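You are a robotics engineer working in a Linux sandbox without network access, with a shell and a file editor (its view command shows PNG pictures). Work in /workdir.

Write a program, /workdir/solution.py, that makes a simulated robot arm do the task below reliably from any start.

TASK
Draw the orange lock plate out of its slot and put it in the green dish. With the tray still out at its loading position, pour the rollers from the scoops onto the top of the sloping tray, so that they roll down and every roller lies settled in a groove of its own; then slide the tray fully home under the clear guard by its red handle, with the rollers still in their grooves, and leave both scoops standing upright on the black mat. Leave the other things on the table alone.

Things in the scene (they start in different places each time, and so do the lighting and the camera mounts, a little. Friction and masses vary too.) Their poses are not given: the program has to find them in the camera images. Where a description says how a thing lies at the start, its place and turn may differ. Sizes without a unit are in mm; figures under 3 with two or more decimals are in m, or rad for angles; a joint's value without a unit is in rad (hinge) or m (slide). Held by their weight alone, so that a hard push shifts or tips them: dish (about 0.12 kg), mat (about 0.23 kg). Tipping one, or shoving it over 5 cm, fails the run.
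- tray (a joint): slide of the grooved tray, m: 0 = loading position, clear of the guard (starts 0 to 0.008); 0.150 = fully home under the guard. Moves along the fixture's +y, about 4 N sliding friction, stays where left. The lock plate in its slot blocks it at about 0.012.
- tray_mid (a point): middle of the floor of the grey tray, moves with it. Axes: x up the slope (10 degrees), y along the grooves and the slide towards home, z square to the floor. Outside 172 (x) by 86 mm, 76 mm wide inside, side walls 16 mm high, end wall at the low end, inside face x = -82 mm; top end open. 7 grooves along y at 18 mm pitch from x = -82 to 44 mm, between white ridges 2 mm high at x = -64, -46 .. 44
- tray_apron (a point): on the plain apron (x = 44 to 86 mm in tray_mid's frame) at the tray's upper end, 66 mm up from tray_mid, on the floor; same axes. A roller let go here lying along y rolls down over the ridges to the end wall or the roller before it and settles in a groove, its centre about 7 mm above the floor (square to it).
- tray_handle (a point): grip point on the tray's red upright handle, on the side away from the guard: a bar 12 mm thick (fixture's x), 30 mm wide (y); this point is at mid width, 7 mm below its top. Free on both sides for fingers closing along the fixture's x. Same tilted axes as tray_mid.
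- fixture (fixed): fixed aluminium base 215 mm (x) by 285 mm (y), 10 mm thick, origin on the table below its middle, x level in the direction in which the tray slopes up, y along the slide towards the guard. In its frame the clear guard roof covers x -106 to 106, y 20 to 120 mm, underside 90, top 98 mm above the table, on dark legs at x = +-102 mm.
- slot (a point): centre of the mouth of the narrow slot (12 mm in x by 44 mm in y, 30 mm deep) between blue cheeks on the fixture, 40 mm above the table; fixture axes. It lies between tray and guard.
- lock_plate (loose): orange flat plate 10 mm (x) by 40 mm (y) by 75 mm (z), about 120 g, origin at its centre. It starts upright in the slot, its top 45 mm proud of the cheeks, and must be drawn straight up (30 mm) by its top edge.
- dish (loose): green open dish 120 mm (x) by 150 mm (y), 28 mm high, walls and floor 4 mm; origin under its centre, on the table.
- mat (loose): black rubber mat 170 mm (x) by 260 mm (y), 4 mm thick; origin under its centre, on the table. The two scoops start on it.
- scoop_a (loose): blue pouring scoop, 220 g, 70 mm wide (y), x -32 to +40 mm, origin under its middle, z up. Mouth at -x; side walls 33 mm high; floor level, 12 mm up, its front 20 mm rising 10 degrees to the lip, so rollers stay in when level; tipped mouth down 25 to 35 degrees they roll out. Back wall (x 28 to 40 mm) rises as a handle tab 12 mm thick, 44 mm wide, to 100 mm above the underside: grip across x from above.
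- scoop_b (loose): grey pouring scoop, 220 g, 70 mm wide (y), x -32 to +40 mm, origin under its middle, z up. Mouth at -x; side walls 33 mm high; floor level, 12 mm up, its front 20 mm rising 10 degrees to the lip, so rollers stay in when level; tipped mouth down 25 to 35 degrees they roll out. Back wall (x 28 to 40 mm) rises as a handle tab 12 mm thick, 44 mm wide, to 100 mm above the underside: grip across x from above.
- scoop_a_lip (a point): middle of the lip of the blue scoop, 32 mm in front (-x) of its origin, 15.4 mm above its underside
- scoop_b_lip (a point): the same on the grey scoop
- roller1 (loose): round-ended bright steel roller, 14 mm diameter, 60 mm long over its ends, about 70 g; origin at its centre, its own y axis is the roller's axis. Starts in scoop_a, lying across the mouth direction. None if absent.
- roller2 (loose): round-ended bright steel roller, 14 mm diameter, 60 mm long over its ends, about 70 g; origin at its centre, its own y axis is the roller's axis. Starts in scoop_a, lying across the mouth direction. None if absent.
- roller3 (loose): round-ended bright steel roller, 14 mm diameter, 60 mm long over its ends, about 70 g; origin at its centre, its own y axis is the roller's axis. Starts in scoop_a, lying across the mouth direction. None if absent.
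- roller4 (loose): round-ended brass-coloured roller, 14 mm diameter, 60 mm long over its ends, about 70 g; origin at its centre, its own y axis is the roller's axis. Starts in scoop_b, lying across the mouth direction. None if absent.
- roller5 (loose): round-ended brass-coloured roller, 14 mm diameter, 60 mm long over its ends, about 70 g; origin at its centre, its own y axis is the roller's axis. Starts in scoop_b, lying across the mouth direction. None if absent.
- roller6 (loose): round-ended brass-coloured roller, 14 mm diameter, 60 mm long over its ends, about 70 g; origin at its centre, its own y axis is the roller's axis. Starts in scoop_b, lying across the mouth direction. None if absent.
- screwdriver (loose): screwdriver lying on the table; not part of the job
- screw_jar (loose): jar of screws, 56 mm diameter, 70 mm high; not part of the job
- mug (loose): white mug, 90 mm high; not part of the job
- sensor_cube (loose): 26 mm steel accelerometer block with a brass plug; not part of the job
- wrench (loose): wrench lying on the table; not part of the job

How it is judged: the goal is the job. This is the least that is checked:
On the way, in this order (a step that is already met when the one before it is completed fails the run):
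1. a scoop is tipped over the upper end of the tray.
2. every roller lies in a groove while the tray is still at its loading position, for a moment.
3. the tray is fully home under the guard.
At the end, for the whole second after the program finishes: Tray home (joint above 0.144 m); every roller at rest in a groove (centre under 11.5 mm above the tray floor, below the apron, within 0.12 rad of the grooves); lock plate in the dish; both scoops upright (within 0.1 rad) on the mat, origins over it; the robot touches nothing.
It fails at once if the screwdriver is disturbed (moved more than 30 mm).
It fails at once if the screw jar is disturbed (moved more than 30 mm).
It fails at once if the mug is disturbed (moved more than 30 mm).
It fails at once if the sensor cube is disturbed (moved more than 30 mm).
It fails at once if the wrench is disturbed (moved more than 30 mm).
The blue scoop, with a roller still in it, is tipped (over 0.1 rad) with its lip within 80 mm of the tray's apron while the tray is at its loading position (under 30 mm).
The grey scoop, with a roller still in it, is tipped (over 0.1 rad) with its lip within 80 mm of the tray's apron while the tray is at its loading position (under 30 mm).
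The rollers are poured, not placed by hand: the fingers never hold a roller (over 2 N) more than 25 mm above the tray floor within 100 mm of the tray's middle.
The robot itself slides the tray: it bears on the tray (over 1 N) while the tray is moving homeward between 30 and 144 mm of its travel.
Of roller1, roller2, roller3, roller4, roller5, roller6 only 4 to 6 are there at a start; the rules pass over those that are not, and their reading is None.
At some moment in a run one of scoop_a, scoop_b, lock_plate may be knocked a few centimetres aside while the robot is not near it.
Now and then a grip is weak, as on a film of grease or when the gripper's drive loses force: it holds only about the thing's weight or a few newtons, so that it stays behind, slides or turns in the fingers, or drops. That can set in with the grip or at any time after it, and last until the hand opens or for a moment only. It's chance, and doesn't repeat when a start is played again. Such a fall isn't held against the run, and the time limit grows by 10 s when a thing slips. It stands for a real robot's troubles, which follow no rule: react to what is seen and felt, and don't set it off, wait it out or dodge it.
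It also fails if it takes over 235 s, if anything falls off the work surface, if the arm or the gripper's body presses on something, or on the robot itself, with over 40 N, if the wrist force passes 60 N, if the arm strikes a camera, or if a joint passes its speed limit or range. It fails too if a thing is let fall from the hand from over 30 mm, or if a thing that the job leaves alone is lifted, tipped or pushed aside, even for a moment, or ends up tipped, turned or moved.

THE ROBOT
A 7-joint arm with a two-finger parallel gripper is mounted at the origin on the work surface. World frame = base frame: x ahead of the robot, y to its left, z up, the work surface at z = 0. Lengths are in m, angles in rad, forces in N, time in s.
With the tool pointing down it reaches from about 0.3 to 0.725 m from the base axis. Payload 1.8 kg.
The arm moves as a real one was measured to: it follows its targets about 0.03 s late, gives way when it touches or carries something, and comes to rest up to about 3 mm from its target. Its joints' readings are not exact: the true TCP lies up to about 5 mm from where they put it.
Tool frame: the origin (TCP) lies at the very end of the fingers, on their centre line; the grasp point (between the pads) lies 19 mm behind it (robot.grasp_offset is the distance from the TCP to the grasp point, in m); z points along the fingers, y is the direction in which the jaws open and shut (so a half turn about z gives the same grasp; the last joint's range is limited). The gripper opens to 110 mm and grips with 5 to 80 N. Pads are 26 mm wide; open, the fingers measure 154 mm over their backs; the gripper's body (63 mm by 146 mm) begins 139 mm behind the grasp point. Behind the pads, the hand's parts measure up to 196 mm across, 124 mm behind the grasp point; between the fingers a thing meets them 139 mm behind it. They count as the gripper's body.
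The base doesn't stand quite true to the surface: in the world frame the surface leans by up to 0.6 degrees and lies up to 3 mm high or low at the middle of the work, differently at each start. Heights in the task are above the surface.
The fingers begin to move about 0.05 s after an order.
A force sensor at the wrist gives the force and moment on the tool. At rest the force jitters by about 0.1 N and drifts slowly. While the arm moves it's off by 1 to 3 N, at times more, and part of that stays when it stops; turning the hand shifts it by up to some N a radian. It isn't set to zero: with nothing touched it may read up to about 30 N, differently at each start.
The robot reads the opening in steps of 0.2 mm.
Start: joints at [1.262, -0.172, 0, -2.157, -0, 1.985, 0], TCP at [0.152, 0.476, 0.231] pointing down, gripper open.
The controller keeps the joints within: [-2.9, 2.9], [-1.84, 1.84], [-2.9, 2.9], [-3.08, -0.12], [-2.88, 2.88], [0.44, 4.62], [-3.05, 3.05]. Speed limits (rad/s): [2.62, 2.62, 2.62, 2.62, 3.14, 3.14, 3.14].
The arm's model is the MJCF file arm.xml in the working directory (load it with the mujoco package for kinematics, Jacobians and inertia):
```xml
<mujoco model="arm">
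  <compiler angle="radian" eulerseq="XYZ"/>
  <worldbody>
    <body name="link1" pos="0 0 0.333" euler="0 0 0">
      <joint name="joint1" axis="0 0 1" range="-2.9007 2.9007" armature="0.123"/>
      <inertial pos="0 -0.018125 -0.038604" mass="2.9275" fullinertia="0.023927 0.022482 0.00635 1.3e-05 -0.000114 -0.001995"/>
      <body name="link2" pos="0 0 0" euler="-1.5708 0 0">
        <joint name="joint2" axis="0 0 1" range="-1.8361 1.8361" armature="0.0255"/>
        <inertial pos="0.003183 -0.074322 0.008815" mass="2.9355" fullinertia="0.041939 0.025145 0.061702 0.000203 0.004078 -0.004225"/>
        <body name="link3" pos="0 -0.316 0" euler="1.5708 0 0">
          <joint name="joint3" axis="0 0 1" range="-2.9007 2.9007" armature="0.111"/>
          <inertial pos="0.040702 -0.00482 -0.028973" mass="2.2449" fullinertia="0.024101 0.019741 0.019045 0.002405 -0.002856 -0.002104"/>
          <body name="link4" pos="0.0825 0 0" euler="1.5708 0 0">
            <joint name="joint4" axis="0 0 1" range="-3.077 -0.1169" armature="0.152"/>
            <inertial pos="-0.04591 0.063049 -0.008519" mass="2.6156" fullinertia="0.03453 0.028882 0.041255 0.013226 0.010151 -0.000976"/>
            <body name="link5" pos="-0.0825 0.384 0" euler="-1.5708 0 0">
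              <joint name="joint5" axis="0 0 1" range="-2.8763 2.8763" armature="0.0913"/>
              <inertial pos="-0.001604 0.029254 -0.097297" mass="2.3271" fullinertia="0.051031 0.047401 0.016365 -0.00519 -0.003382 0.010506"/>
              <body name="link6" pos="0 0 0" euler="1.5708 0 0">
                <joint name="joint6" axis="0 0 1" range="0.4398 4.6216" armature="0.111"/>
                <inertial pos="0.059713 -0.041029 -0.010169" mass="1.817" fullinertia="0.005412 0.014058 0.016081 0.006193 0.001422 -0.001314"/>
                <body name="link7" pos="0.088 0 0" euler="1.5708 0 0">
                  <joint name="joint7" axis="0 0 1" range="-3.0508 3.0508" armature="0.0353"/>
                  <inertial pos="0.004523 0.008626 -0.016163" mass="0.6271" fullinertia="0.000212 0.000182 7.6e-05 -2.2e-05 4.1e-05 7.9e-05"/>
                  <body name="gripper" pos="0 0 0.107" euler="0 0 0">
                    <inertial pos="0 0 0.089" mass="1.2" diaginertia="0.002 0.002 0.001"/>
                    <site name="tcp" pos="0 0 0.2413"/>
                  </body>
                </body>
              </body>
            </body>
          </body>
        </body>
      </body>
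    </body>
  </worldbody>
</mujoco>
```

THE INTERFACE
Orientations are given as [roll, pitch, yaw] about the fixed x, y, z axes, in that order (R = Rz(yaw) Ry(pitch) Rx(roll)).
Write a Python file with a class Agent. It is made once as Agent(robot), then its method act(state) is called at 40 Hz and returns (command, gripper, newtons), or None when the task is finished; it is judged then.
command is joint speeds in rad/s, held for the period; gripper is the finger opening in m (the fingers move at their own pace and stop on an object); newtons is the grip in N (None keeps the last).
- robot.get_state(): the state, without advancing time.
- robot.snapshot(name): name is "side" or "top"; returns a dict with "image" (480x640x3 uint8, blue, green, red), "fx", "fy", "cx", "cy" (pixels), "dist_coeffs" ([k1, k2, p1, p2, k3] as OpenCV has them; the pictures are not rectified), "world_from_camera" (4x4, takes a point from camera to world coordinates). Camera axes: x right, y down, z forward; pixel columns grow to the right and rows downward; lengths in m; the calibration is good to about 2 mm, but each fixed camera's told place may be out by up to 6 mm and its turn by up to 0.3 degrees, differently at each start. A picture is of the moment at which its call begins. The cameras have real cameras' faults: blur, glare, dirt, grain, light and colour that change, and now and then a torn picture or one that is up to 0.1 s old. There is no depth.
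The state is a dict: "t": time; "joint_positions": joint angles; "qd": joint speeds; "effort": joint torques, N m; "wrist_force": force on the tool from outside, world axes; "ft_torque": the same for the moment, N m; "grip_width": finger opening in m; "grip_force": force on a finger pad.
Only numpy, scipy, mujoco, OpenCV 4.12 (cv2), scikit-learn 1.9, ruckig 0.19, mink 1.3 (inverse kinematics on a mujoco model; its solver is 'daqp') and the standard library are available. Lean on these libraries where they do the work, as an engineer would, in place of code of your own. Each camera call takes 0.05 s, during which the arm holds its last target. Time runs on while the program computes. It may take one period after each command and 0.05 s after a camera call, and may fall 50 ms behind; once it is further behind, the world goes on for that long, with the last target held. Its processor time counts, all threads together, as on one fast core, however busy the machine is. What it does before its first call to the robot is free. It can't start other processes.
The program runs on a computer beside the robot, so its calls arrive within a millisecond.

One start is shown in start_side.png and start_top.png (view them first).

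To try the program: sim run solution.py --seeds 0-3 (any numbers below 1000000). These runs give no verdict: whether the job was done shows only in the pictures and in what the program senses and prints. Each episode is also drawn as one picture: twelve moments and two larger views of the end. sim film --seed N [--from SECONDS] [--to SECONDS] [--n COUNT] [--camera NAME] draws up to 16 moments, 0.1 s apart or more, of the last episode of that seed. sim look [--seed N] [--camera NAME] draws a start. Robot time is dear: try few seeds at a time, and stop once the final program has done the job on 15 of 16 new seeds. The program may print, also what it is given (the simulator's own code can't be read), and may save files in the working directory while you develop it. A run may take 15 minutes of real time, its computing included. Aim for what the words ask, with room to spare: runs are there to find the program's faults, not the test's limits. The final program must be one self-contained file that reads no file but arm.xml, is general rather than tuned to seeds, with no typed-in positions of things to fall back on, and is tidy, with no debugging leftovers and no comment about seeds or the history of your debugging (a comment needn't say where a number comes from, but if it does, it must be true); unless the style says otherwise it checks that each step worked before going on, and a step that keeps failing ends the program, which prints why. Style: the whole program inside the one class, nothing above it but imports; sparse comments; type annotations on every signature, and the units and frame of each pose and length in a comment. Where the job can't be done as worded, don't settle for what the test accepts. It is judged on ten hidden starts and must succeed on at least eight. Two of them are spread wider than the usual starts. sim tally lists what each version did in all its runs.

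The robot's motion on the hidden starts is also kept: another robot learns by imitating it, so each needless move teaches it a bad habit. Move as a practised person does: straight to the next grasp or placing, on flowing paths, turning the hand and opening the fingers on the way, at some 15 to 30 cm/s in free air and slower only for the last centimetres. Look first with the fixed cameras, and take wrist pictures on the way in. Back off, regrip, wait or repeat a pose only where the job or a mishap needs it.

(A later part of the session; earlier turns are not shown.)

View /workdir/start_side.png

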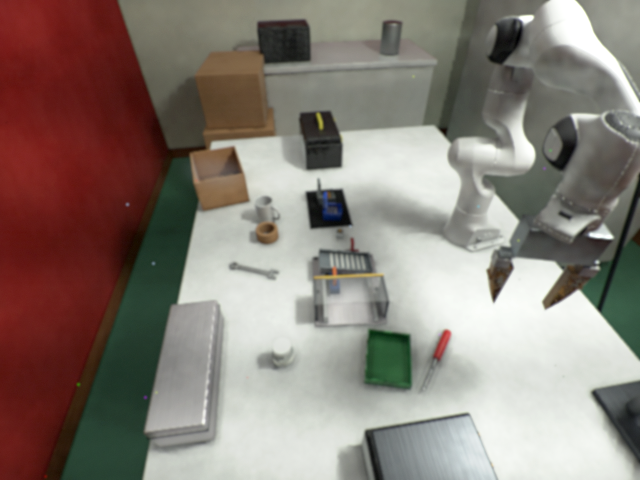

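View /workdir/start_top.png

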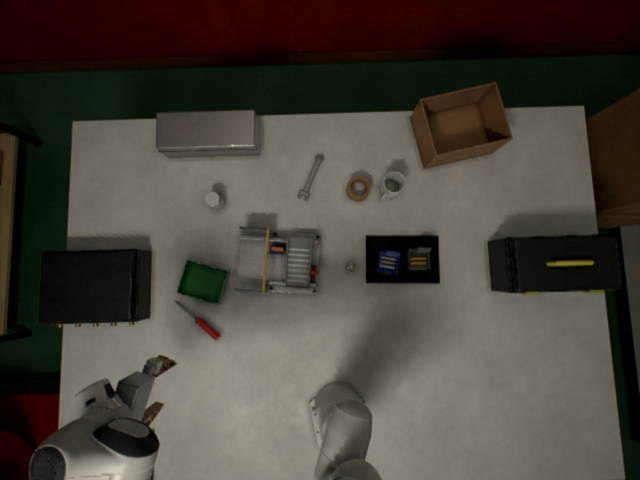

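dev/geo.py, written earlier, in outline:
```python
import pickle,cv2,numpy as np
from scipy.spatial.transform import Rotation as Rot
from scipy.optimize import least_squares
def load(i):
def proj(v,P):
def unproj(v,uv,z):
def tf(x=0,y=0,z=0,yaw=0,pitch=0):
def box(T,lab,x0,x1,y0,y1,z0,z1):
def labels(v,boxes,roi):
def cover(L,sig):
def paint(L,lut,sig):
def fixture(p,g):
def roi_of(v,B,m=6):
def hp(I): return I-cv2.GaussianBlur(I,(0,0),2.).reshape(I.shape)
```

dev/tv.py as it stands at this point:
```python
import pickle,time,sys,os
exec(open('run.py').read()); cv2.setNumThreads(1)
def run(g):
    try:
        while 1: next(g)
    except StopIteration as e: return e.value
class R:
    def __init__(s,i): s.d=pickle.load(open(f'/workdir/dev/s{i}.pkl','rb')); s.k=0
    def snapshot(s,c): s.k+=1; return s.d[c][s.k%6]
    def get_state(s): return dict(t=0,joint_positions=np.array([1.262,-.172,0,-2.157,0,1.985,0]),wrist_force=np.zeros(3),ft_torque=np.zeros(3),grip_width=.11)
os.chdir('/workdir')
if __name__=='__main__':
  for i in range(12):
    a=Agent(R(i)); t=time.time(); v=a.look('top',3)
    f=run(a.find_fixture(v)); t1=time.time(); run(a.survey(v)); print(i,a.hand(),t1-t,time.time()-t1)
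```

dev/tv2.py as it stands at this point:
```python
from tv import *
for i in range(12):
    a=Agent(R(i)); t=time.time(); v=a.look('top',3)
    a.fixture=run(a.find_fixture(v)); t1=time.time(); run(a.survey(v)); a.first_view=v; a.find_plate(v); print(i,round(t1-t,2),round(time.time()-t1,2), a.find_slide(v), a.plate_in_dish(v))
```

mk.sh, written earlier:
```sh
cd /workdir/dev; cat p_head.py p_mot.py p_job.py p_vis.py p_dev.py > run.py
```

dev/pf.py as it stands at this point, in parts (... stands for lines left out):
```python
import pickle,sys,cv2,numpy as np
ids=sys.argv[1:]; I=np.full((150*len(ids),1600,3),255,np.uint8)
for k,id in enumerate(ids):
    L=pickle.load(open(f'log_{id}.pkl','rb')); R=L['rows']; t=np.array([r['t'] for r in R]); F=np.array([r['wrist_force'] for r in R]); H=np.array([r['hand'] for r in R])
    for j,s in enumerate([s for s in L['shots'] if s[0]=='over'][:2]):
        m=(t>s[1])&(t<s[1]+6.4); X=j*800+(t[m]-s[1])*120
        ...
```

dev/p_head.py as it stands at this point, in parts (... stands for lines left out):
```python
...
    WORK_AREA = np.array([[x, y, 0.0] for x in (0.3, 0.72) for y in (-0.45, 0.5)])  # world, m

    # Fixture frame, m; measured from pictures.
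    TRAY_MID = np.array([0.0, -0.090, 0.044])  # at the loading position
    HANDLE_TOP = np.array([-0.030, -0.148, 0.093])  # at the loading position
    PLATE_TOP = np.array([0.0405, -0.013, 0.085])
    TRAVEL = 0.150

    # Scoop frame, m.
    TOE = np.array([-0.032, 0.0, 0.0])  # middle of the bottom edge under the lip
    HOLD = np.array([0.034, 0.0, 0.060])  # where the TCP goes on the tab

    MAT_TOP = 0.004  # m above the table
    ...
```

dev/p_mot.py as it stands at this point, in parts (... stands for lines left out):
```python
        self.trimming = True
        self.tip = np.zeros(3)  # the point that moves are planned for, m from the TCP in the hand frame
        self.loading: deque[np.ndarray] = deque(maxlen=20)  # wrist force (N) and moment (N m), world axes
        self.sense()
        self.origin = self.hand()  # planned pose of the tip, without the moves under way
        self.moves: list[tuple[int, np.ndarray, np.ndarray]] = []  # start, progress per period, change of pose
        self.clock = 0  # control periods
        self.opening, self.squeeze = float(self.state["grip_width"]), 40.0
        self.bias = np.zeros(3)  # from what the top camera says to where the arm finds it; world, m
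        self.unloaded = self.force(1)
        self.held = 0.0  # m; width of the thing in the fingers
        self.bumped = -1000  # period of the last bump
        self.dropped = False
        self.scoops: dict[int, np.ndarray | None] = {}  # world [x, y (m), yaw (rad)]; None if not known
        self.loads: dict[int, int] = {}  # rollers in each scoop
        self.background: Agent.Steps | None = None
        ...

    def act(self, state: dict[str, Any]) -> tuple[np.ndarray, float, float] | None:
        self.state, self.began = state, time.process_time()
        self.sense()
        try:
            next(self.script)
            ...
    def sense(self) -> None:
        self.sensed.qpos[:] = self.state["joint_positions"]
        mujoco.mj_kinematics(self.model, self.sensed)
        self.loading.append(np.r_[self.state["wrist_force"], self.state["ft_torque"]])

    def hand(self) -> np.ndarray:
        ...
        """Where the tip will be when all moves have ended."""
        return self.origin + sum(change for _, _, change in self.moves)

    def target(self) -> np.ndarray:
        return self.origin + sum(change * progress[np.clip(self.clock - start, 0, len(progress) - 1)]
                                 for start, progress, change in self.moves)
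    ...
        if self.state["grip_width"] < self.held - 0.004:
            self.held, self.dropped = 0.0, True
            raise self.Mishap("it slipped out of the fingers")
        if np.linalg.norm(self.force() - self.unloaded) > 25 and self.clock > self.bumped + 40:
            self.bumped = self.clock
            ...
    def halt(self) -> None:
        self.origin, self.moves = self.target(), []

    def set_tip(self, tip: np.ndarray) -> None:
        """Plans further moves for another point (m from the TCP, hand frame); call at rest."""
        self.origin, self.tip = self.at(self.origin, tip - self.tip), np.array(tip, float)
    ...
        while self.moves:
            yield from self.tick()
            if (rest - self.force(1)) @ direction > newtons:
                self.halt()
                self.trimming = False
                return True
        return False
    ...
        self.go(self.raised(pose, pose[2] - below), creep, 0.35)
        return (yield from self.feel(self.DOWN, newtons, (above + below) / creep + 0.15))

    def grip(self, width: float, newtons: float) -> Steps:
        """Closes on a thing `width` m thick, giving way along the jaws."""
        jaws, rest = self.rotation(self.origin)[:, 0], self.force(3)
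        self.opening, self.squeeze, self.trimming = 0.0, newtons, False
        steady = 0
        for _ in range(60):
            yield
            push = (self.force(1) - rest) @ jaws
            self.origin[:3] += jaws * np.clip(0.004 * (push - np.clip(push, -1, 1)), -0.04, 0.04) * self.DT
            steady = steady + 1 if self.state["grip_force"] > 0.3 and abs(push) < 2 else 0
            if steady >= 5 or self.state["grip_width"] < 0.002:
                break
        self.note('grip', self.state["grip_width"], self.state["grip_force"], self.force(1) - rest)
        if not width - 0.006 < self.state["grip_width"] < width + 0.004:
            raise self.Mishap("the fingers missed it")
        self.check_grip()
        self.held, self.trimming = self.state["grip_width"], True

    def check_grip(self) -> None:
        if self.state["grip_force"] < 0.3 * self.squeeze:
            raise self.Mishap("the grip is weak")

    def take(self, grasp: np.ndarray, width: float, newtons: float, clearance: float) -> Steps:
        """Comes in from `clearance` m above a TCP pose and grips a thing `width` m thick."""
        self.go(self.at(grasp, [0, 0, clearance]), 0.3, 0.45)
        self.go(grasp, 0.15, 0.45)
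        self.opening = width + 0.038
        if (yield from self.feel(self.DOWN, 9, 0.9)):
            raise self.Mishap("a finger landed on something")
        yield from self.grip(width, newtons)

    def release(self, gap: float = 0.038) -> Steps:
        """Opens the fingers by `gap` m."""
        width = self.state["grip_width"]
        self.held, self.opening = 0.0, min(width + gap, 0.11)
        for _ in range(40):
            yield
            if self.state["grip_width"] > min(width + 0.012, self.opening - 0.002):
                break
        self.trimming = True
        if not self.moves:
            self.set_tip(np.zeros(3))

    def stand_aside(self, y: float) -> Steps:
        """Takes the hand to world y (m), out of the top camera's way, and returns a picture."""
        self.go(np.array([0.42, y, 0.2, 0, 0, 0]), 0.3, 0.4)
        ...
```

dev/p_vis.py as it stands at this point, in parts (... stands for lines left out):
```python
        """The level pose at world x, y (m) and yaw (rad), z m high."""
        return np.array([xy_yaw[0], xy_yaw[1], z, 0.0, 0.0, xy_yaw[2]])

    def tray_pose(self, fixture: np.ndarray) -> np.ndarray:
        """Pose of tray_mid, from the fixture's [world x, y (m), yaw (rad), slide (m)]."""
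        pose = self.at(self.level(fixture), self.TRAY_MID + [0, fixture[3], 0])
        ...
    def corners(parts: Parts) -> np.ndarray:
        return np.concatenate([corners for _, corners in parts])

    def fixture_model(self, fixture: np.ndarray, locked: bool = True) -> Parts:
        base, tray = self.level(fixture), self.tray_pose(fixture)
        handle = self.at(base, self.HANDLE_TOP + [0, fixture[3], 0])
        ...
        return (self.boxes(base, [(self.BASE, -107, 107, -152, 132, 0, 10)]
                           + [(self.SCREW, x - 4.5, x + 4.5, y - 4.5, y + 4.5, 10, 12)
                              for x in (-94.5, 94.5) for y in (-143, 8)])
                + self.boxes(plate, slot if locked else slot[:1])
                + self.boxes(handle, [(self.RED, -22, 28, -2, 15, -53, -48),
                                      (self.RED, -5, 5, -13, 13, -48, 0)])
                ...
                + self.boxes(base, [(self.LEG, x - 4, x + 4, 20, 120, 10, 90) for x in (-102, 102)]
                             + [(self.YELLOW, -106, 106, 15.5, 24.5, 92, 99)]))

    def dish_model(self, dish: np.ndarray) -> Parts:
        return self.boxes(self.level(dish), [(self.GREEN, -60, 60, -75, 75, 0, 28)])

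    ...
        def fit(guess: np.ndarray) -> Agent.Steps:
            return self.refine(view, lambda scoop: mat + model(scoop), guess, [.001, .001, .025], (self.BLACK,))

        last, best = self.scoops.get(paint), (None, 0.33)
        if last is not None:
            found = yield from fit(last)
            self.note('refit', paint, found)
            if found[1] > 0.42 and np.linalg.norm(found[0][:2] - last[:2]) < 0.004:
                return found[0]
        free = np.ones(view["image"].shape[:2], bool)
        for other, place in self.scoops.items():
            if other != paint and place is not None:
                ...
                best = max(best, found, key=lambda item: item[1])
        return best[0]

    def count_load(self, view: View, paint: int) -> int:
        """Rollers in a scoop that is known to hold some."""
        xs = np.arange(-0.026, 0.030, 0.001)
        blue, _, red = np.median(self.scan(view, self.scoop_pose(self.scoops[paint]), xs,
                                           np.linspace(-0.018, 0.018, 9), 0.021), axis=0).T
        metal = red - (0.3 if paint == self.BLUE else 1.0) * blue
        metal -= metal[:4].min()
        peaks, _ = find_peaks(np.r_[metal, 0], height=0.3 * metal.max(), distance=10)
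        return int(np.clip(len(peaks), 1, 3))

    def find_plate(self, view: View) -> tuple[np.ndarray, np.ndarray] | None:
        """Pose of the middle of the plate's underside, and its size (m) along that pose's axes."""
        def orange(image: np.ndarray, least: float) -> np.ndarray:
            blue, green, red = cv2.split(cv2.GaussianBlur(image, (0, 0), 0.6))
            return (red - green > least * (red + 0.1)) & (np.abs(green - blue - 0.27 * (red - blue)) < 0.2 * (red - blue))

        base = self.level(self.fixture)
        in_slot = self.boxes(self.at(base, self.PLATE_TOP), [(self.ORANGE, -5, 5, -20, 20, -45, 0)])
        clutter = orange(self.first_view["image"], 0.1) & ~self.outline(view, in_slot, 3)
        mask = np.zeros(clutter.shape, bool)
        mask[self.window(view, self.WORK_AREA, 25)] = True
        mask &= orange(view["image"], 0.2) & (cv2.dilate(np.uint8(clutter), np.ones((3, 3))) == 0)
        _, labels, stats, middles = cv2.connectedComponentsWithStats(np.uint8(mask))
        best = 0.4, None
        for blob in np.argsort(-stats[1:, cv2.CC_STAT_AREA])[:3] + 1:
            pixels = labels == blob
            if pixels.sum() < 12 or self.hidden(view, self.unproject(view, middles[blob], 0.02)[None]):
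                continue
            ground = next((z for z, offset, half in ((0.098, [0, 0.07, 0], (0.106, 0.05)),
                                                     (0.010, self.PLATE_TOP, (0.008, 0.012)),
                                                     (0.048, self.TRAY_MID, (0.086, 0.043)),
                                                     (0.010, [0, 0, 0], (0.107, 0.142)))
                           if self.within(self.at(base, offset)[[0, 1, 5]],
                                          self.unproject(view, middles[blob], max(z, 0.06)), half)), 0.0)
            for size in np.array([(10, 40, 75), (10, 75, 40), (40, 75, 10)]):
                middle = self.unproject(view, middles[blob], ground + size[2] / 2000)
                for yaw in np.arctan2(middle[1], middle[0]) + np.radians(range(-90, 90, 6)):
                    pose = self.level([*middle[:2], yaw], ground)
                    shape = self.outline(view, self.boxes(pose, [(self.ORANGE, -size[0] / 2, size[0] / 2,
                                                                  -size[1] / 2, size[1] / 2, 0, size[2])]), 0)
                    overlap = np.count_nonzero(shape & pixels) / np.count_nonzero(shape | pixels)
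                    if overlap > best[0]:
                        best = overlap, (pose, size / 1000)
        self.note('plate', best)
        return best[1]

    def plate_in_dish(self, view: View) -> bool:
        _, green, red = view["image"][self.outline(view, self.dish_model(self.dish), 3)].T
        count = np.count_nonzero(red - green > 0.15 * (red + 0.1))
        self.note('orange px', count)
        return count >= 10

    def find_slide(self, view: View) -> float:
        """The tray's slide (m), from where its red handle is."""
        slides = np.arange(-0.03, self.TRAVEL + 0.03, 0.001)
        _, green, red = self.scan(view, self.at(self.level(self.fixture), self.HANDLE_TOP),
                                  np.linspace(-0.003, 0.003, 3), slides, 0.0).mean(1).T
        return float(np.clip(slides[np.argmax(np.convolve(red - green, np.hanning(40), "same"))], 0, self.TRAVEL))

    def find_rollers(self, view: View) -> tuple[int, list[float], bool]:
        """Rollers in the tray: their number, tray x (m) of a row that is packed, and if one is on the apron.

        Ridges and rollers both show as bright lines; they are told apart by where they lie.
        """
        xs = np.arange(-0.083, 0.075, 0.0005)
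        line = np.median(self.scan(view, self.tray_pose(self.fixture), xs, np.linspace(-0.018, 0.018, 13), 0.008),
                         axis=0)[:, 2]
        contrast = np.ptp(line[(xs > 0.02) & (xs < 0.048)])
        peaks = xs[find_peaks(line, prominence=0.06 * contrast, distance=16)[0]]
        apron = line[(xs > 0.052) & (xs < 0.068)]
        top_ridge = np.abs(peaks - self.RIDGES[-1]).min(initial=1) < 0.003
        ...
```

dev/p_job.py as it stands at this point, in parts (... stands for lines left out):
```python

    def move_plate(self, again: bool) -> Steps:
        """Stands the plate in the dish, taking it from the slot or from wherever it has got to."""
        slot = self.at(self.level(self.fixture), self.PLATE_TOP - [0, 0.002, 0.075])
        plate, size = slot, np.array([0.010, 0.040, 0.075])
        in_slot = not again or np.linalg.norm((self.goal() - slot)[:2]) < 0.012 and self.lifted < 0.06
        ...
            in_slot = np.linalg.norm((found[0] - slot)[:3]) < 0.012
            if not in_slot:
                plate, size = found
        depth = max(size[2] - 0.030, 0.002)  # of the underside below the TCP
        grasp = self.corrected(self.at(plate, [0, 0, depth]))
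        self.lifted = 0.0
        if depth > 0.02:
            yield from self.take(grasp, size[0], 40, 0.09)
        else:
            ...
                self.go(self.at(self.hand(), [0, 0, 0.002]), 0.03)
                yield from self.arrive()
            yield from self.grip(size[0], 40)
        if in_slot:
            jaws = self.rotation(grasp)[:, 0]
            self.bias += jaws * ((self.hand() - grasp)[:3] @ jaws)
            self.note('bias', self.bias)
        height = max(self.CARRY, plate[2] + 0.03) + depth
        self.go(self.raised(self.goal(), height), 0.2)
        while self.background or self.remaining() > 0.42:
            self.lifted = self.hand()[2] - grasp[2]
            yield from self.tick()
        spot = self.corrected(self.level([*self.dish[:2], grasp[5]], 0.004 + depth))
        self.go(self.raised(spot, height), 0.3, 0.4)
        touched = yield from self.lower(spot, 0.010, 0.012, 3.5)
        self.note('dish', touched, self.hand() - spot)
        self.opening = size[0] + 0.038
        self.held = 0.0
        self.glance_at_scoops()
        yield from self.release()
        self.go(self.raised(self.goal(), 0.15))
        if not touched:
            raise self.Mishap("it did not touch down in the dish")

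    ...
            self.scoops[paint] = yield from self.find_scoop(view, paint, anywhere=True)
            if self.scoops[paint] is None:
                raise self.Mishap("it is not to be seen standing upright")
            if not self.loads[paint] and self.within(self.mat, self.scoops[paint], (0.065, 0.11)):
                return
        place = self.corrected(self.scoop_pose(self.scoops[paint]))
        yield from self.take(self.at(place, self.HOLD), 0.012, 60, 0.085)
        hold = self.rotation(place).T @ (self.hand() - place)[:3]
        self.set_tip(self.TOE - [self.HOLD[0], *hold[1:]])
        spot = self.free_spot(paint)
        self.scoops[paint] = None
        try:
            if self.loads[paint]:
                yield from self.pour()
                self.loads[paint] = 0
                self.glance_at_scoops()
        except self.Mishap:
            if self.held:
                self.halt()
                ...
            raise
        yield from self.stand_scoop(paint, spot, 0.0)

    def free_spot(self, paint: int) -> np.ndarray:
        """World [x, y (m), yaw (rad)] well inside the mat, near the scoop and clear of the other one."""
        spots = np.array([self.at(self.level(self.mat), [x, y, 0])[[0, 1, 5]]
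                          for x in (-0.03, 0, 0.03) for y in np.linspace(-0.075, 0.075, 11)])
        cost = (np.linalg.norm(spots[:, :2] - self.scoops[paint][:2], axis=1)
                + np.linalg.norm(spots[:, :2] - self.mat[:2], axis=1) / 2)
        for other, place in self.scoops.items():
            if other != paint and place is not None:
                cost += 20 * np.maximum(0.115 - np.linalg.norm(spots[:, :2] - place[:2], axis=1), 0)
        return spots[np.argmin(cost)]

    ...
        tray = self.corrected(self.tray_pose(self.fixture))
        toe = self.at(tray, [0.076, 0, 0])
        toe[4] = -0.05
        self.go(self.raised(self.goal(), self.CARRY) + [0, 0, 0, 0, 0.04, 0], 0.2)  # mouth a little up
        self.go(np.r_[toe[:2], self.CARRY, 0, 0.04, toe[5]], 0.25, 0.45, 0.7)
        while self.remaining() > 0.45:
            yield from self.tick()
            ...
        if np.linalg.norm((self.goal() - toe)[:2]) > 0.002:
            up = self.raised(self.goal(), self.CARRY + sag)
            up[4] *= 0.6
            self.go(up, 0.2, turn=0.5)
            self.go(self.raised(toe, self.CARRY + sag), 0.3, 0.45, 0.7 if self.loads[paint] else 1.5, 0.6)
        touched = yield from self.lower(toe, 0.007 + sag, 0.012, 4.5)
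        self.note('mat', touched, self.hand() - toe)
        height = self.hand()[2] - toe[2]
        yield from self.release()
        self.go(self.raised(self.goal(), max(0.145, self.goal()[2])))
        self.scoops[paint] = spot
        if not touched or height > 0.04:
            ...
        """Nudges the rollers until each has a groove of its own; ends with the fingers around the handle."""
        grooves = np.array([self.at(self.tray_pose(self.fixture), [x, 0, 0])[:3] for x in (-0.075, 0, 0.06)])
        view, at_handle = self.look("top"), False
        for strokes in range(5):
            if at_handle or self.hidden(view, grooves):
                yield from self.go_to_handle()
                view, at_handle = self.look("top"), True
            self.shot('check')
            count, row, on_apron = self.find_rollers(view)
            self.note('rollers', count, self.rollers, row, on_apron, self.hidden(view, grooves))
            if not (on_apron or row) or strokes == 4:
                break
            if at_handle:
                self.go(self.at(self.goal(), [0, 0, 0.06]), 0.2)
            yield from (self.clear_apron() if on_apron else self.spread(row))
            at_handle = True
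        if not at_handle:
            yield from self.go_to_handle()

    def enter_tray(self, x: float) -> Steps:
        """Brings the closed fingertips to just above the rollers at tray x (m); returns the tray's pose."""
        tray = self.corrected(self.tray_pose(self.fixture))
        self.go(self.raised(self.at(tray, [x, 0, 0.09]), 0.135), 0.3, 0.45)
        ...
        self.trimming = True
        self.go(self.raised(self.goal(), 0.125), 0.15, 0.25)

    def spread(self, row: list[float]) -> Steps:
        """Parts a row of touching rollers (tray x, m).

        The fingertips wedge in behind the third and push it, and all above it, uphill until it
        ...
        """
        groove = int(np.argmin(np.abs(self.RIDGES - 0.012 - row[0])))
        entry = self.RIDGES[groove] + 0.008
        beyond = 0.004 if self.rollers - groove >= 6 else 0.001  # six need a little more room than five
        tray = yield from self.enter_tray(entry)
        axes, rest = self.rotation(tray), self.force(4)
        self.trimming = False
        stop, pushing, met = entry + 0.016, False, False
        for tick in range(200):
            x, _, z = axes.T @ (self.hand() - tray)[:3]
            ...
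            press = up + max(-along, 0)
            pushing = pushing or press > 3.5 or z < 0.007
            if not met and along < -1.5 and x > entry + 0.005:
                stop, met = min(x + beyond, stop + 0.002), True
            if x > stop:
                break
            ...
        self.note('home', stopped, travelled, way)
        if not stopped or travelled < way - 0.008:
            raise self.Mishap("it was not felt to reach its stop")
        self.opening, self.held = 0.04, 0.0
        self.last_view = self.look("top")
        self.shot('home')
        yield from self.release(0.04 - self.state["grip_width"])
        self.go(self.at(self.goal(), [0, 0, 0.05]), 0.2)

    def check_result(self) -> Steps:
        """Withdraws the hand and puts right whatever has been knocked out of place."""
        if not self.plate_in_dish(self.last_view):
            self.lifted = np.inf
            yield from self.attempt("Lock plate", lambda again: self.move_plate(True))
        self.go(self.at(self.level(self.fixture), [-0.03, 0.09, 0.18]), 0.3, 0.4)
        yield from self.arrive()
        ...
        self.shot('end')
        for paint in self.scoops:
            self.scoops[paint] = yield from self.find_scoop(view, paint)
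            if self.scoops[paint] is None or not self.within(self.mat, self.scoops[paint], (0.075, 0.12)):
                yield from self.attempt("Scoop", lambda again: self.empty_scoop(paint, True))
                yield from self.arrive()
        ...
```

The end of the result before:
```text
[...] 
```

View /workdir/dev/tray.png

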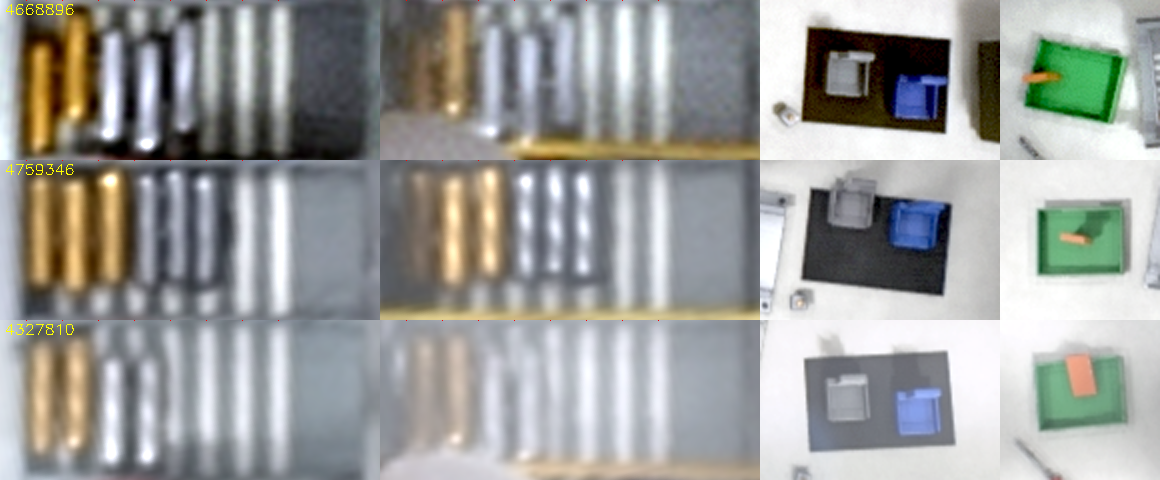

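```bash
cd /workdir/dev; cat > dish.py <<'E'
import pickle,sys,cv2,numpy as np
from geo import proj
o=[]
for id in sys.argv[1:]:
    L=pickle.load(open(f'log_{id}.pkl','rb')); V=L['vars']; r=[]
    K=[(k[0],k[2]) for k in L['looks']] if not L['shots'] else [(s[1],s[4]) for s in L['shots']][1::2]
    for t,v in K[:10]:
        u,w=proj(v,np.r_[V['dish'][:2],.02]).round().astype(int); m=v['image'][w-35:w+35,u-35:u+35].astype(np.float32)
        m=cv2.resize(np.clip((m/np.percentile(m,98))**.7*255,0,255).astype(np.uint8),None,fx=2,fy=2); cv2.putText(m,'%.0f'%t,(2,12),0,.4,(0,0,255)); r.append(m)
    o.append(np.hstack(r+[r[0]*0]*(10-len(r))))
cv2.imwrite('tray.png',np.vstack(o))
E
python dish.py 4668896 4493541 4759346 4327810 4483685 4408869 4399003 4428080 4389993 4408323 4765400 4217354
```

View /workdir/dev/tray.png

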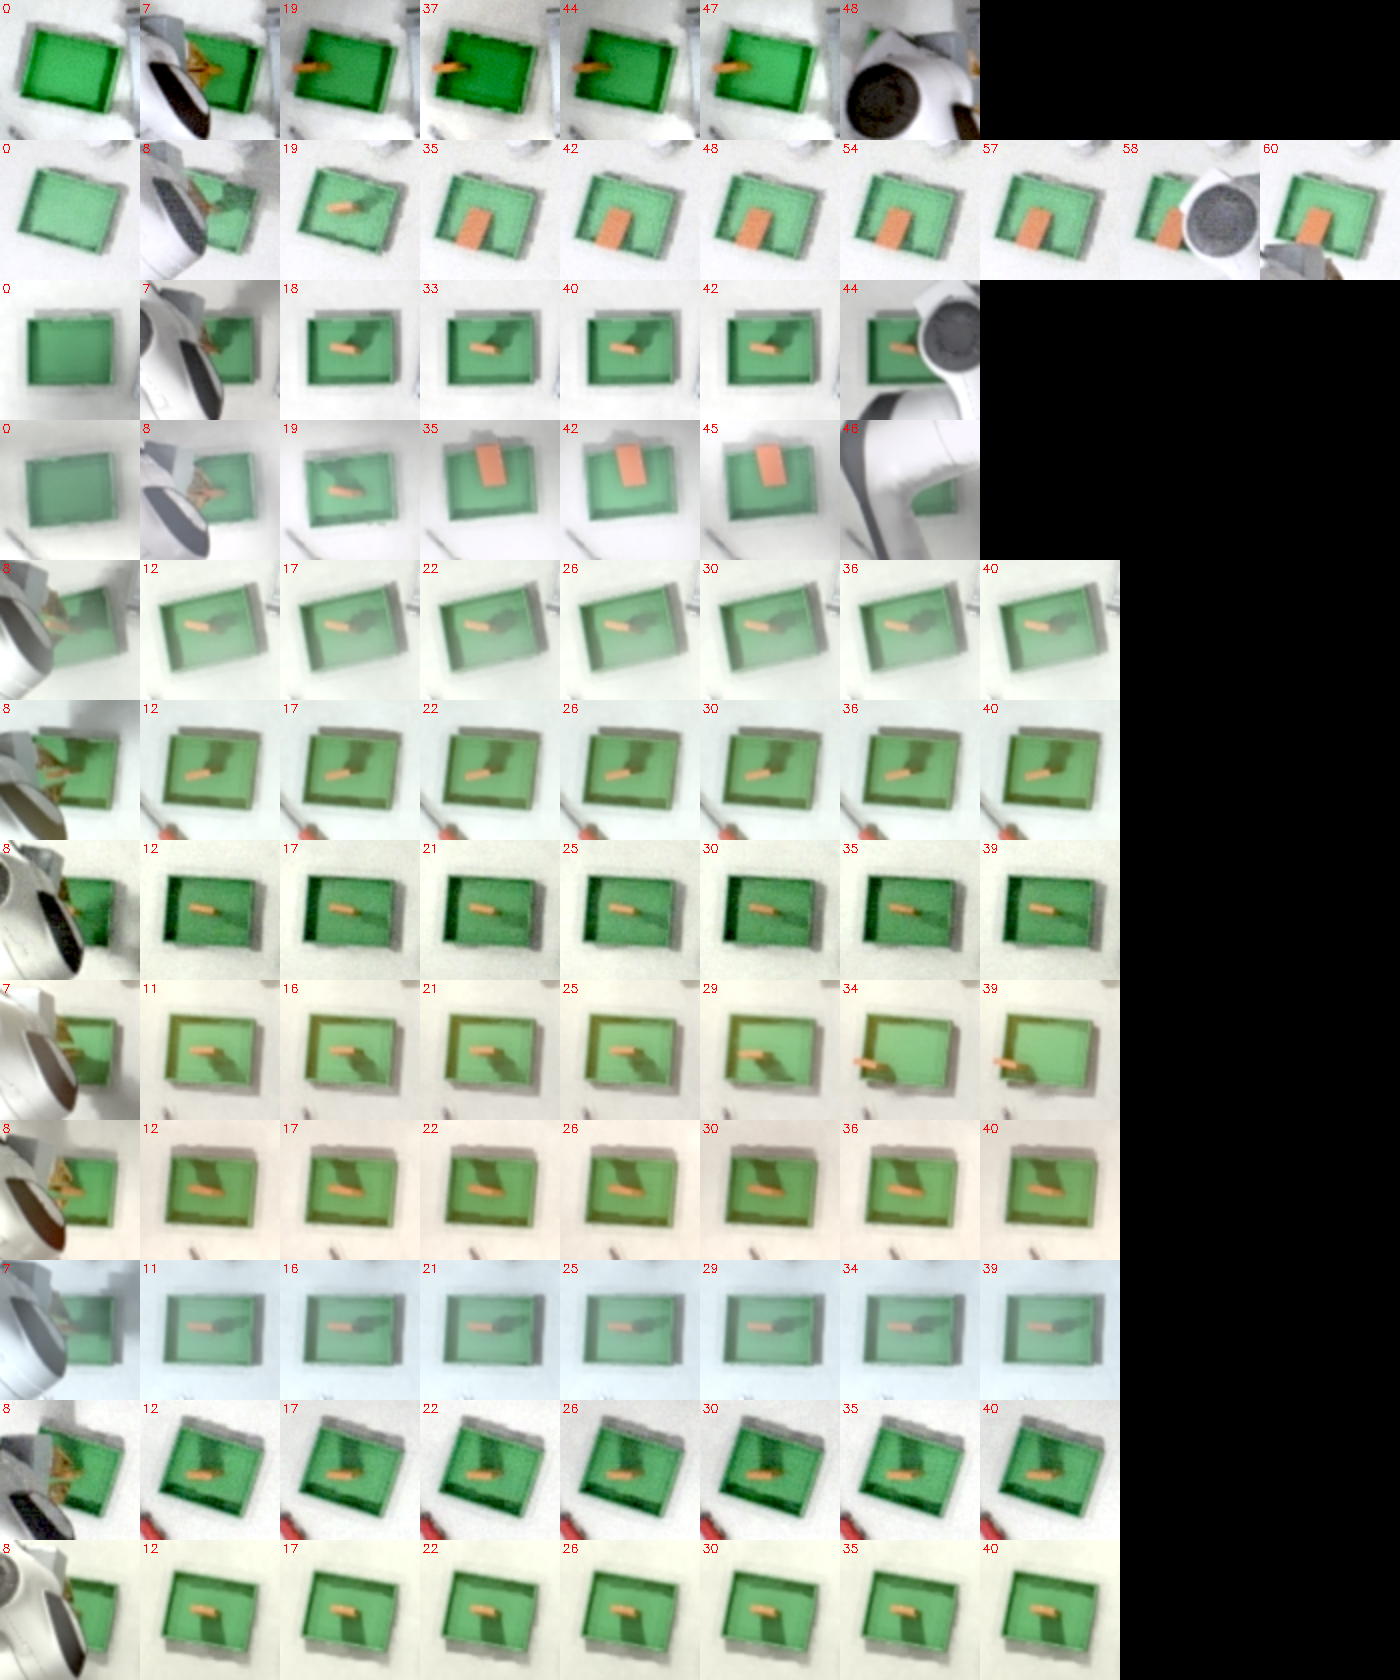

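```bash
cd /workdir/dev; cat > ed.py <<'E'
def edit(f,*pairs):
    s=open(f).read()
    for p in pairs:
        if len(p)==2:
            assert s.count(p[0])==1,(s.count(p[0]),p[0]); s=s.replace(*p)
        else:
            a=s.index(p[0]); b=s.index(p[1],a) if p[1] else len(s); s=s[:a]+p[2]+s[b:]
    open(f,'w').write(s)
E
python - <<'E'
from ed import edit
edit('p_head.py',("-0.090, 0.044","-0.089, 0.045"),("-0.148","-0.147"),("0.0, 0.060])","0.0, 0.046])"))
edit('p_mot.py',
("        self.dropped = False\n","        self.weak = 0  # periods for which the grip has been weak\n        self.dropped = False\n"),
("        self.loading.append(","""        self.weak = self.weak + 1 if self.held and self.state["grip_force"] < 0.4 * self.squeeze else 0
        self.loading.append("""),
("        self.sense()\n        self.origin","        self.opening, self.squeeze = float(self.state[\"grip_width\"]), 40.0  # m, N\n        self.held = 0.0  # m; width of the thing in the fingers\n        self.sense()\n        self.origin"),
("        self.opening, self.squeeze = float(self.state[\"grip_width\"]), 40.0\n",""),
("        self.held = 0.0  # m; width of the thing in the fingers\n        self.bumped","        self.bumped"),
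("    def target(self)","    def drive",'''    def target(self, ahead: int = 0) -> np.ndarray:
        return self.origin + sum(change * progress[np.clip(self.clock + ahead - start, 0, len(progress) - 1)]
                                 for start, progress, change in self.moves)

'''),
("    def set_tip",'''    def brake(self) -> None:
        """Replaces the moves by a smooth stop."""
        periods, step = 10, self.target(1) - self.target()
        self.halt()
        self.moves = [(self.clock, 1 - np.linspace(1, 0, periods + 1) ** 2, step * periods / 2)]

    def set_tip'''),
("    def grip(","    def take",'''    def grip(self, width: float, newtons: float) -> Steps:
        """Closes on a thing `width` m thick, giving way along the jaws."""
        jaws, rest = self.rotation(self.origin)[:, 0], self.force(3)
        for _ in range(3):
            self.opening, self.squeeze, self.trimming = 0.0, newtons, False
            steady = 0
            for _ in range(60):
                yield
                push = (self.force(1) - rest) @ jaws
                self.origin[:3] += jaws * np.clip(0.004 * (push - np.clip(push, -1, 1)), -0.04, 0.04) * self.DT
                steady = steady + 1 if self.state["grip_force"] > 0.1 and abs(push) < 2 else 0
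                if steady >= 5 or self.state["grip_width"] < 0.002:
                    break
            self.note('grip', self.state["grip_width"], self.state["grip_force"], self.force(1) - rest)
            if not width - 0.006 < self.state["grip_width"] < width + 0.004:
                raise self.Mishap("the fingers missed it")
            if self.state["grip_force"] > 0.4 * newtons:
                self.held, self.trimming = self.state["grip_width"], True
                return
            print("The grip is weak; gripping again.")
            yield from self.open_fingers(0.012)
        raise self.Mishap("the grip stays weak")

    def lift(self, pose: np.ndarray) -> Steps:
        """Starts a lift; if the grip goes weak in the first centimetre, sets the thing back and grips again."""
        start, width = self.goal(), self.held + 0.002
        for _ in range(3):
            self.go(pose, 0.2)
            while self.hand()[2] < start[2] + 0.01 and not self.weak:
                yield from self.tick()
            if not self.weak:
                return
            print("The grip went weak; gripping again.")
            self.halt()
            self.go(start, 0.1)
            yield from self.arrive()
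            yield from self.open_fingers(0.012)
            yield from self.grip(width, self.squeeze)
        raise self.Mishap("the grip stays weak")

'''),
("    def release(","    def stand_aside",'''    def open_fingers(self, gap: float) -> Steps:
        """Opens the fingers by `gap` m and returns once they are clear of the thing."""
        self.held, self.opening = 0.0, min(self.state["grip_width"] + gap, 0.11)
        clear = min(self.state["grip_width"] + 0.012, self.opening - 0.002)
        for _ in range(40):
            yield
            if self.state["grip_width"] > clear:
                break

    def release(self, gap: float = 0.038) -> Steps:
        yield from self.open_fingers(gap)
        yield from self.arrive()
        self.trimming = True
        self.set_tip(np.zeros(3))

'''))
edit('p_vis.py',
("        last, best =","        free = np.ones",'''        last, best = self.scoops.get(paint), (None, 0.22)
        if last is not None:
            place, quality = yield from fit(last)
            shift = np.linalg.norm((place - last) * [1, 1, 0.03])
            self.note('refit', paint, place, quality, shift)
            if quality > 0.22 and shift < 0.0015:
                return last
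            if quality > 0.45 or not self.loads[paint] and quality > 0.22 and shift < 0.008:
                return place
'''),
("    def count_load","    def find_slide",'''    def count_load(self, view: View, paint: int) -> int:
        """Rollers in a scoop that is known to hold some, from how much of its floor looks like metal."""
        blue, _, red = np.median(self.scan(view, self.scoop_pose(self.scoops[paint]), np.arange(-0.026, 0.029, 0.001),
                                           np.linspace(-0.018, 0.018, 9), 0.021), axis=0).T
        metal = (red - blue) / (red + blue + 0.1)
        metal -= metal[:4].min()
        self.note('load', np.count_nonzero(metal > 0.45 * metal.max()) / 14)
        return int(np.clip(round(np.count_nonzero(metal > 0.45 * metal.max()) / 14), 1, 3))

    def plate_pixels(self, view: View) -> np.ndarray:
        """Mask of the largest orange patch, leaving out the arm and what was orange from the start."""
        def orange(image: np.ndarray, least: float) -> np.ndarray:
            blue, green, red = cv2.split(cv2.GaussianBlur(image, (0, 0), 0.6))
            return ((red - green > least * (red + 0.1))
                    & (np.abs(green - blue - 0.27 * (red - blue)) < 0.2 * (red - blue)))

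        clutter = orange(self.first_view["image"], 0.1) & ~self.outline(view, self.plate_model(), 3)
        mask = np.zeros(clutter.shape, bool)
        mask[self.window(view, self.WORK_AREA, 25)] = True
        mask &= orange(view["image"], 0.17) & (cv2.dilate(np.uint8(clutter), np.ones((3, 3))) == 0)
        mask &= ~self.outline(view, self.boxes(self.tray_pose(self.fixture), [(0, -86, 86, -90, 40, 0, 50)]), 0) \\
            | (self.rollers_out == 0)
        _, labels, stats, middles = cv2.connectedComponentsWithStats(np.uint8(mask))
        for blob in np.argsort(-stats[1:, cv2.CC_STAT_AREA]) + 1:
            if stats[blob, cv2.CC_STAT_AREA] >= 12 and not self.hidden(view, self.unproject(view, middles[blob], 0.02)[None]):
                return labels == blob
        return np.zeros_like(mask)

    def plate_in_dish(self, view: View) -> bool:
        _, green, red = cv2.split(view["image"])
        pixels = np.argwhere((red - green > 0.15 * (red + 0.1)) & (green - view["image"][..., 0] > 0.08 * red)
                             & self.outline(view, self.dish_model(self.dish), 8))
        self.note('orange px', len(pixels), self.unproject(view, pixels.mean(0)[::-1], 0.035)[:2] - self.dish[:2] if len(pixels) else '')
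        return len(pixels) >= 10 and self.within(self.dish, self.unproject(view, pixels.mean(0)[::-1], 0.035),
                                                 (0.052, 0.068))

    def find_plate(self, view: View) -> Steps:
        """Pose of the middle of the plate's underside and its size (m) along that pose's axes; None if in its slot."""
        pixels = self.plate_pixels(view)
        if not pixels.any():
            raise self.Mishap("it is not to be seen")
        middle = np.argwhere(pixels).mean(0)[::-1]
        if np.linalg.norm(middle - self.project(view, self.corners(self.plate_model())).mean(0)) < 3:
            return None
        base = self.level(self.fixture)
        surfaces = ((0.098, [0, 0.07, 0], (0.106, 0.05)), (0.048, self.TRAY_MID, (0.086, 0.043)),
                    (0.010, [0, -0.01, 0], (0.107, 0.142)))  # height, middle and half size in the fixture frame, m
        ground = next((z for z, offset, half in surfaces
                       if self.within(self.at(base, offset)[[0, 1, 5]], self.unproject(view, middle, z), half)), 0.0)

        def model(place: np.ndarray, size: np.ndarray) -> Agent.Parts:
            x, y, z = size * 1000
            return self.boxes(self.level(place, ground), [(self.ORANGE, -x / 2, x / 2, -y / 2, y / 2, 0, z)])

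        def overlap(guess: tuple[np.ndarray, np.ndarray]) -> float:
            shape = self.outline(view, model(*guess), 0)
            return np.count_nonzero(shape & pixels) / np.count_nonzero(shape | pixels)

        place, size = max(((np.r_[self.unproject(view, middle, ground + size[2] / 2)[:2], yaw], size)
                           for size in self.PLATE[[[0, 1, 2], [0, 2, 1], [1, 2, 0]]]
                           for yaw in np.radians(range(-90, 90, 10))), key=overlap)
        place, _ = yield from self.refine(view, lambda p: model(p, size), place, [.001, .001, .04])
        self.note('plate', place, size, ground, overlap((place, size)))
        return self.level(place, ground), size

'''),
("""        mask &= ~self.outline(view, self.boxes(self.tray_pose(self.fixture), [(0, -86, 86, -90, 40, 0, 50)]), 0) \\
            | (self.rollers_out == 0)
""",""),
("    def dish_model",'''    def plate_model(self) -> Parts:
        """What shows of the plate while it is in its slot."""
        return self.boxes(self.at(self.level(self.fixture), self.PLATE_TOP), [(self.ORANGE, -5, 5, -20, 20, -45, 0)])

    def dish_model'''),
("fixture: np.ndarray, locked: bool = True)","fixture: np.ndarray)"),
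("slot if locked else slot[:1]","slot"),
("        peaks = xs[find_peaks",None,'''        peaks = xs[find_peaks(line, prominence=0.05 * contrast, distance=20)[0]]
        self.note('peaks', peaks * 1000, contrast)
        on_apron = np.abs(peaks - self.RIDGES[-1]).min(initial=1) > 0.003
        peaks = peaks[peaks < 0.047]
        roller = (peaks - self.RIDGES[0] + 0.0025) % 0.018 > 0.0065
        gaps = np.diff(peaks)
        touching = np.flatnonzero(roller[:-2] & (0.012 < gaps[:-1]) & (gaps[:-1] < 0.0162)
                                  & (0.012 < gaps[1:]) & (gaps[1:] < 0.0152))
        if len(touching):
            roller[touching[0]:touching[0] + 3] = True
        return int(roller.sum()), peaks[touching[0]] if len(touching) else None, on_apron
'''),
("-> tuple[int, list[float], bool]","-> tuple[int, float | None, bool]"),
("their number, tray x (m) of a row that is packed, and if one is on the apron.","how many, the tray x (m) where a row of touching ones begins, if one is on the apron."))
edit('p_head.py',("    TRAVEL = 0.150\n","    TRAVEL = 0.150\n    PLATE = np.array([0.010, 0.040, 0.075])  # its size\n"))
edit('p_job.py',
("                    self.halt()\n","                    self.brake()\n"),
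("        slot = self.at(","        depth = max",'''        found = None
        if again:
            view = yield from self.stand_aside(self.fixture[1] - 0.35)
            yield from self.thought_through()
            if self.plate_in_dish(view):
                self.glance_at_scoops()
                return
            found = yield from self.find_plate(view)
        slot = self.at(self.level(self.fixture), self.PLATE_TOP - [0, 0.002, self.PLATE[2]])
        plate, size = found or (slot, self.PLATE)
'''),
("        self.lifted = 0.0\n",""),
("        if in_slot:\n","        if not found:\n"),
("        self.go(self.raised(self.goal(), height), 0.2)\n","        spot = self.corrected(self.level([*self.dish",'''        yield from self.lift(self.raised(self.goal(), height))
        yield from self.thought_through()
'''),
("        self.opening = size[0] + 0.038\n        self.held = 0.0\n",""),
("        self.glance_at_scoops()\n        yield from self.release()\n","        yield from self.release()\n        self.glance_at_scoops()\n"),
("(0.065, 0.11)","self.MAT_INNER"),("(0.075, 0.12)","self.MAT_INNER"),
("        spot = self.free_spot(paint)\n","    def free_spot",'''        start, spot = self.scoops[paint], self.free_spot(paint)
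        self.scoops[paint] = None
        yield from self.lift(self.raised(self.goal(), self.CARRY) + [0, 0, 0, 0, 0.04, 0])  # mouth a little up
        if self.loads[paint]:
            try:
                yield from self.pour()
            except self.Mishap:
                if self.held:
                    self.brake()
                    near_start = np.linalg.norm((self.goal() - self.at(place, self.TOE))[:2]) < 0.02
                    yield from self.stand_scoop(paint, start if near_start else spot, 0.03)
                raise
            self.loads[paint] = 0
            self.glance_at_scoops()
        yield from self.stand_scoop(paint, spot, 0.0)

'''),
("        cost = (np.linalg.norm(spots","        for other",'''        cost = (np.linalg.norm(spots[:, :2] - self.mat[:2], axis=1)
                + np.linalg.norm(spots[:, :2] - self.scoops[paint][:2], axis=1) / 4)
'''),
("0.115 - np","0.11 - np"),
("        self.go(self.raised(self.goal(), self.CARRY) + [0, 0, 0, 0, 0.04, 0], 0.2)  # mouth a little up\n",""),
("            self.check_grip()\n        self.go(np","            if self.weak > 4:\n                raise self.Mishap(\"the grip is weak\")\n        self.go(np"),
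("        self.check_grip()\n",""),
("> 0.002:\n            up","> 0.02:\n            up"),
("            self.go(up, 0.2, turn=0.5)\n","            self.go(up, 0.2, 0.45 if sag else 0.0, turn=0.5)\n"),
("        for strokes in range(5):","    def enter_tray",'''        most = 0
        for strokes in range(5):
            if at_handle or self.hidden(view, grooves):
                yield from self.go_to_handle()
                view, at_handle = self.look("top"), True
            count, row, on_apron = self.find_rollers(view)
            most = max(most, min(count, 6))
            self.note('rollers', count, self.rollers, row, on_apron, self.hidden(view, grooves))
            if strokes == 4 or not on_apron and row is None or self.hidden(view, grooves):
                break
            if at_handle:
                self.go(self.at(self.goal(), [0, 0, 0.06]), 0.2)
            yield from (self.clear_apron() if on_apron else self.spread(row, max(most, self.rollers)))
            at_handle = True
        if not at_handle:
            yield from self.go_to_handle()

'''),
("row: list[float]) -> Steps:\n        \"\"\"Parts a row of touching rollers (tray x, m).","row: float, rollers: int) -> Steps:\n        \"\"\"Parts the row of touching rollers that begins at tray x `row` (m)."),
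("- row[0])","- row)"),("self.rollers - groove","rollers - groove"),
("min(x + beyond, stop + 0.002), True","x + beyond, True"),
("stop, pushing, met = entry + 0.016","stop, pushing, met = entry + 0.017"),
("        self.opening, self.held = 0.04, 0.0\n        self.last_view = self.look(\"top\")\n        self.shot('home')\n        yield from self.release(0.04 - self.state[\"grip_width\"])\n","        yield from self.release(0.03)\n        self.log['home'] = self.state['t']\n        self.last_view = self.look(\"top\")\n"),
("            self.lifted = np.inf\n",""),
)
edit('p_head.py',("    CARRY =","    MAT_INNER = (0.062, 0.11)  # half size (m) of the part of the mat on which a scoop stands safely\n    CARRY ="))
edit('p_mot.py',("        self.weak = 0  # periods for which the grip has been weak\n",""),("        self.sense()\n        self.origin","        self.weak = 0  # periods for which the grip has been weak\n        self.sense()\n        self.origin"))
E
sh mk.sh; cat > tv2.py <<'E'
from tv import *
T=[(3,3),(3,3),(3,3),(3,3),(3,1),(3,3),(3,1),(3,2),(3,2),(2,3),(3,3),(2,2)]
for i in range(12):
    a=Agent(R(i)); o=[]; a.note=lambda *x:o.append(round(x[1],2)) if x[0]=='load' else 0; v=Base.look(a,'top',3)
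    a.fixture=run(a.find_fixture(v)); run(a.survey(v)); a.first_view=v;  print(i,o,T[i],run(a.find_plate(v)),a.plate_in_dish(v))
E
OMP_NUM_THREADS=1 python tv2.py
```

```text
0 [np.float64(3.21), np.float64(2.93)] (3, 3) None False
1 [np.float64(3.07), np.float64(2.86)] (3, 3) None False
2 [np.float64(3.14), np.float64(3.14)] (3, 3) None False
3 [np.float64(3.14), np.float64(3.07)] (3, 3) None False
4 [np.float64(3.0), np.float64(1.36)] (3, 1) None False
5 [np.float64(2.86), np.float64(2.57)] (3, 3) None False
6 [np.float64(3.21), np.float64(1.21)] (3, 1) None False
7 [np.float64(2.86), np.float64(2.64)] (3, 2) None False
8 [np.float64(3.0), np.float64(1.43)] (3, 2) None False
9 [np.float64(2.07), np.float64(1.93)] (2, 3) None False
10 [np.float64(3.0), np.float64(2.43)] (3, 3) None False
11 [np.float64(2.0), np.float64(1.71)] (2, 2) None False
```

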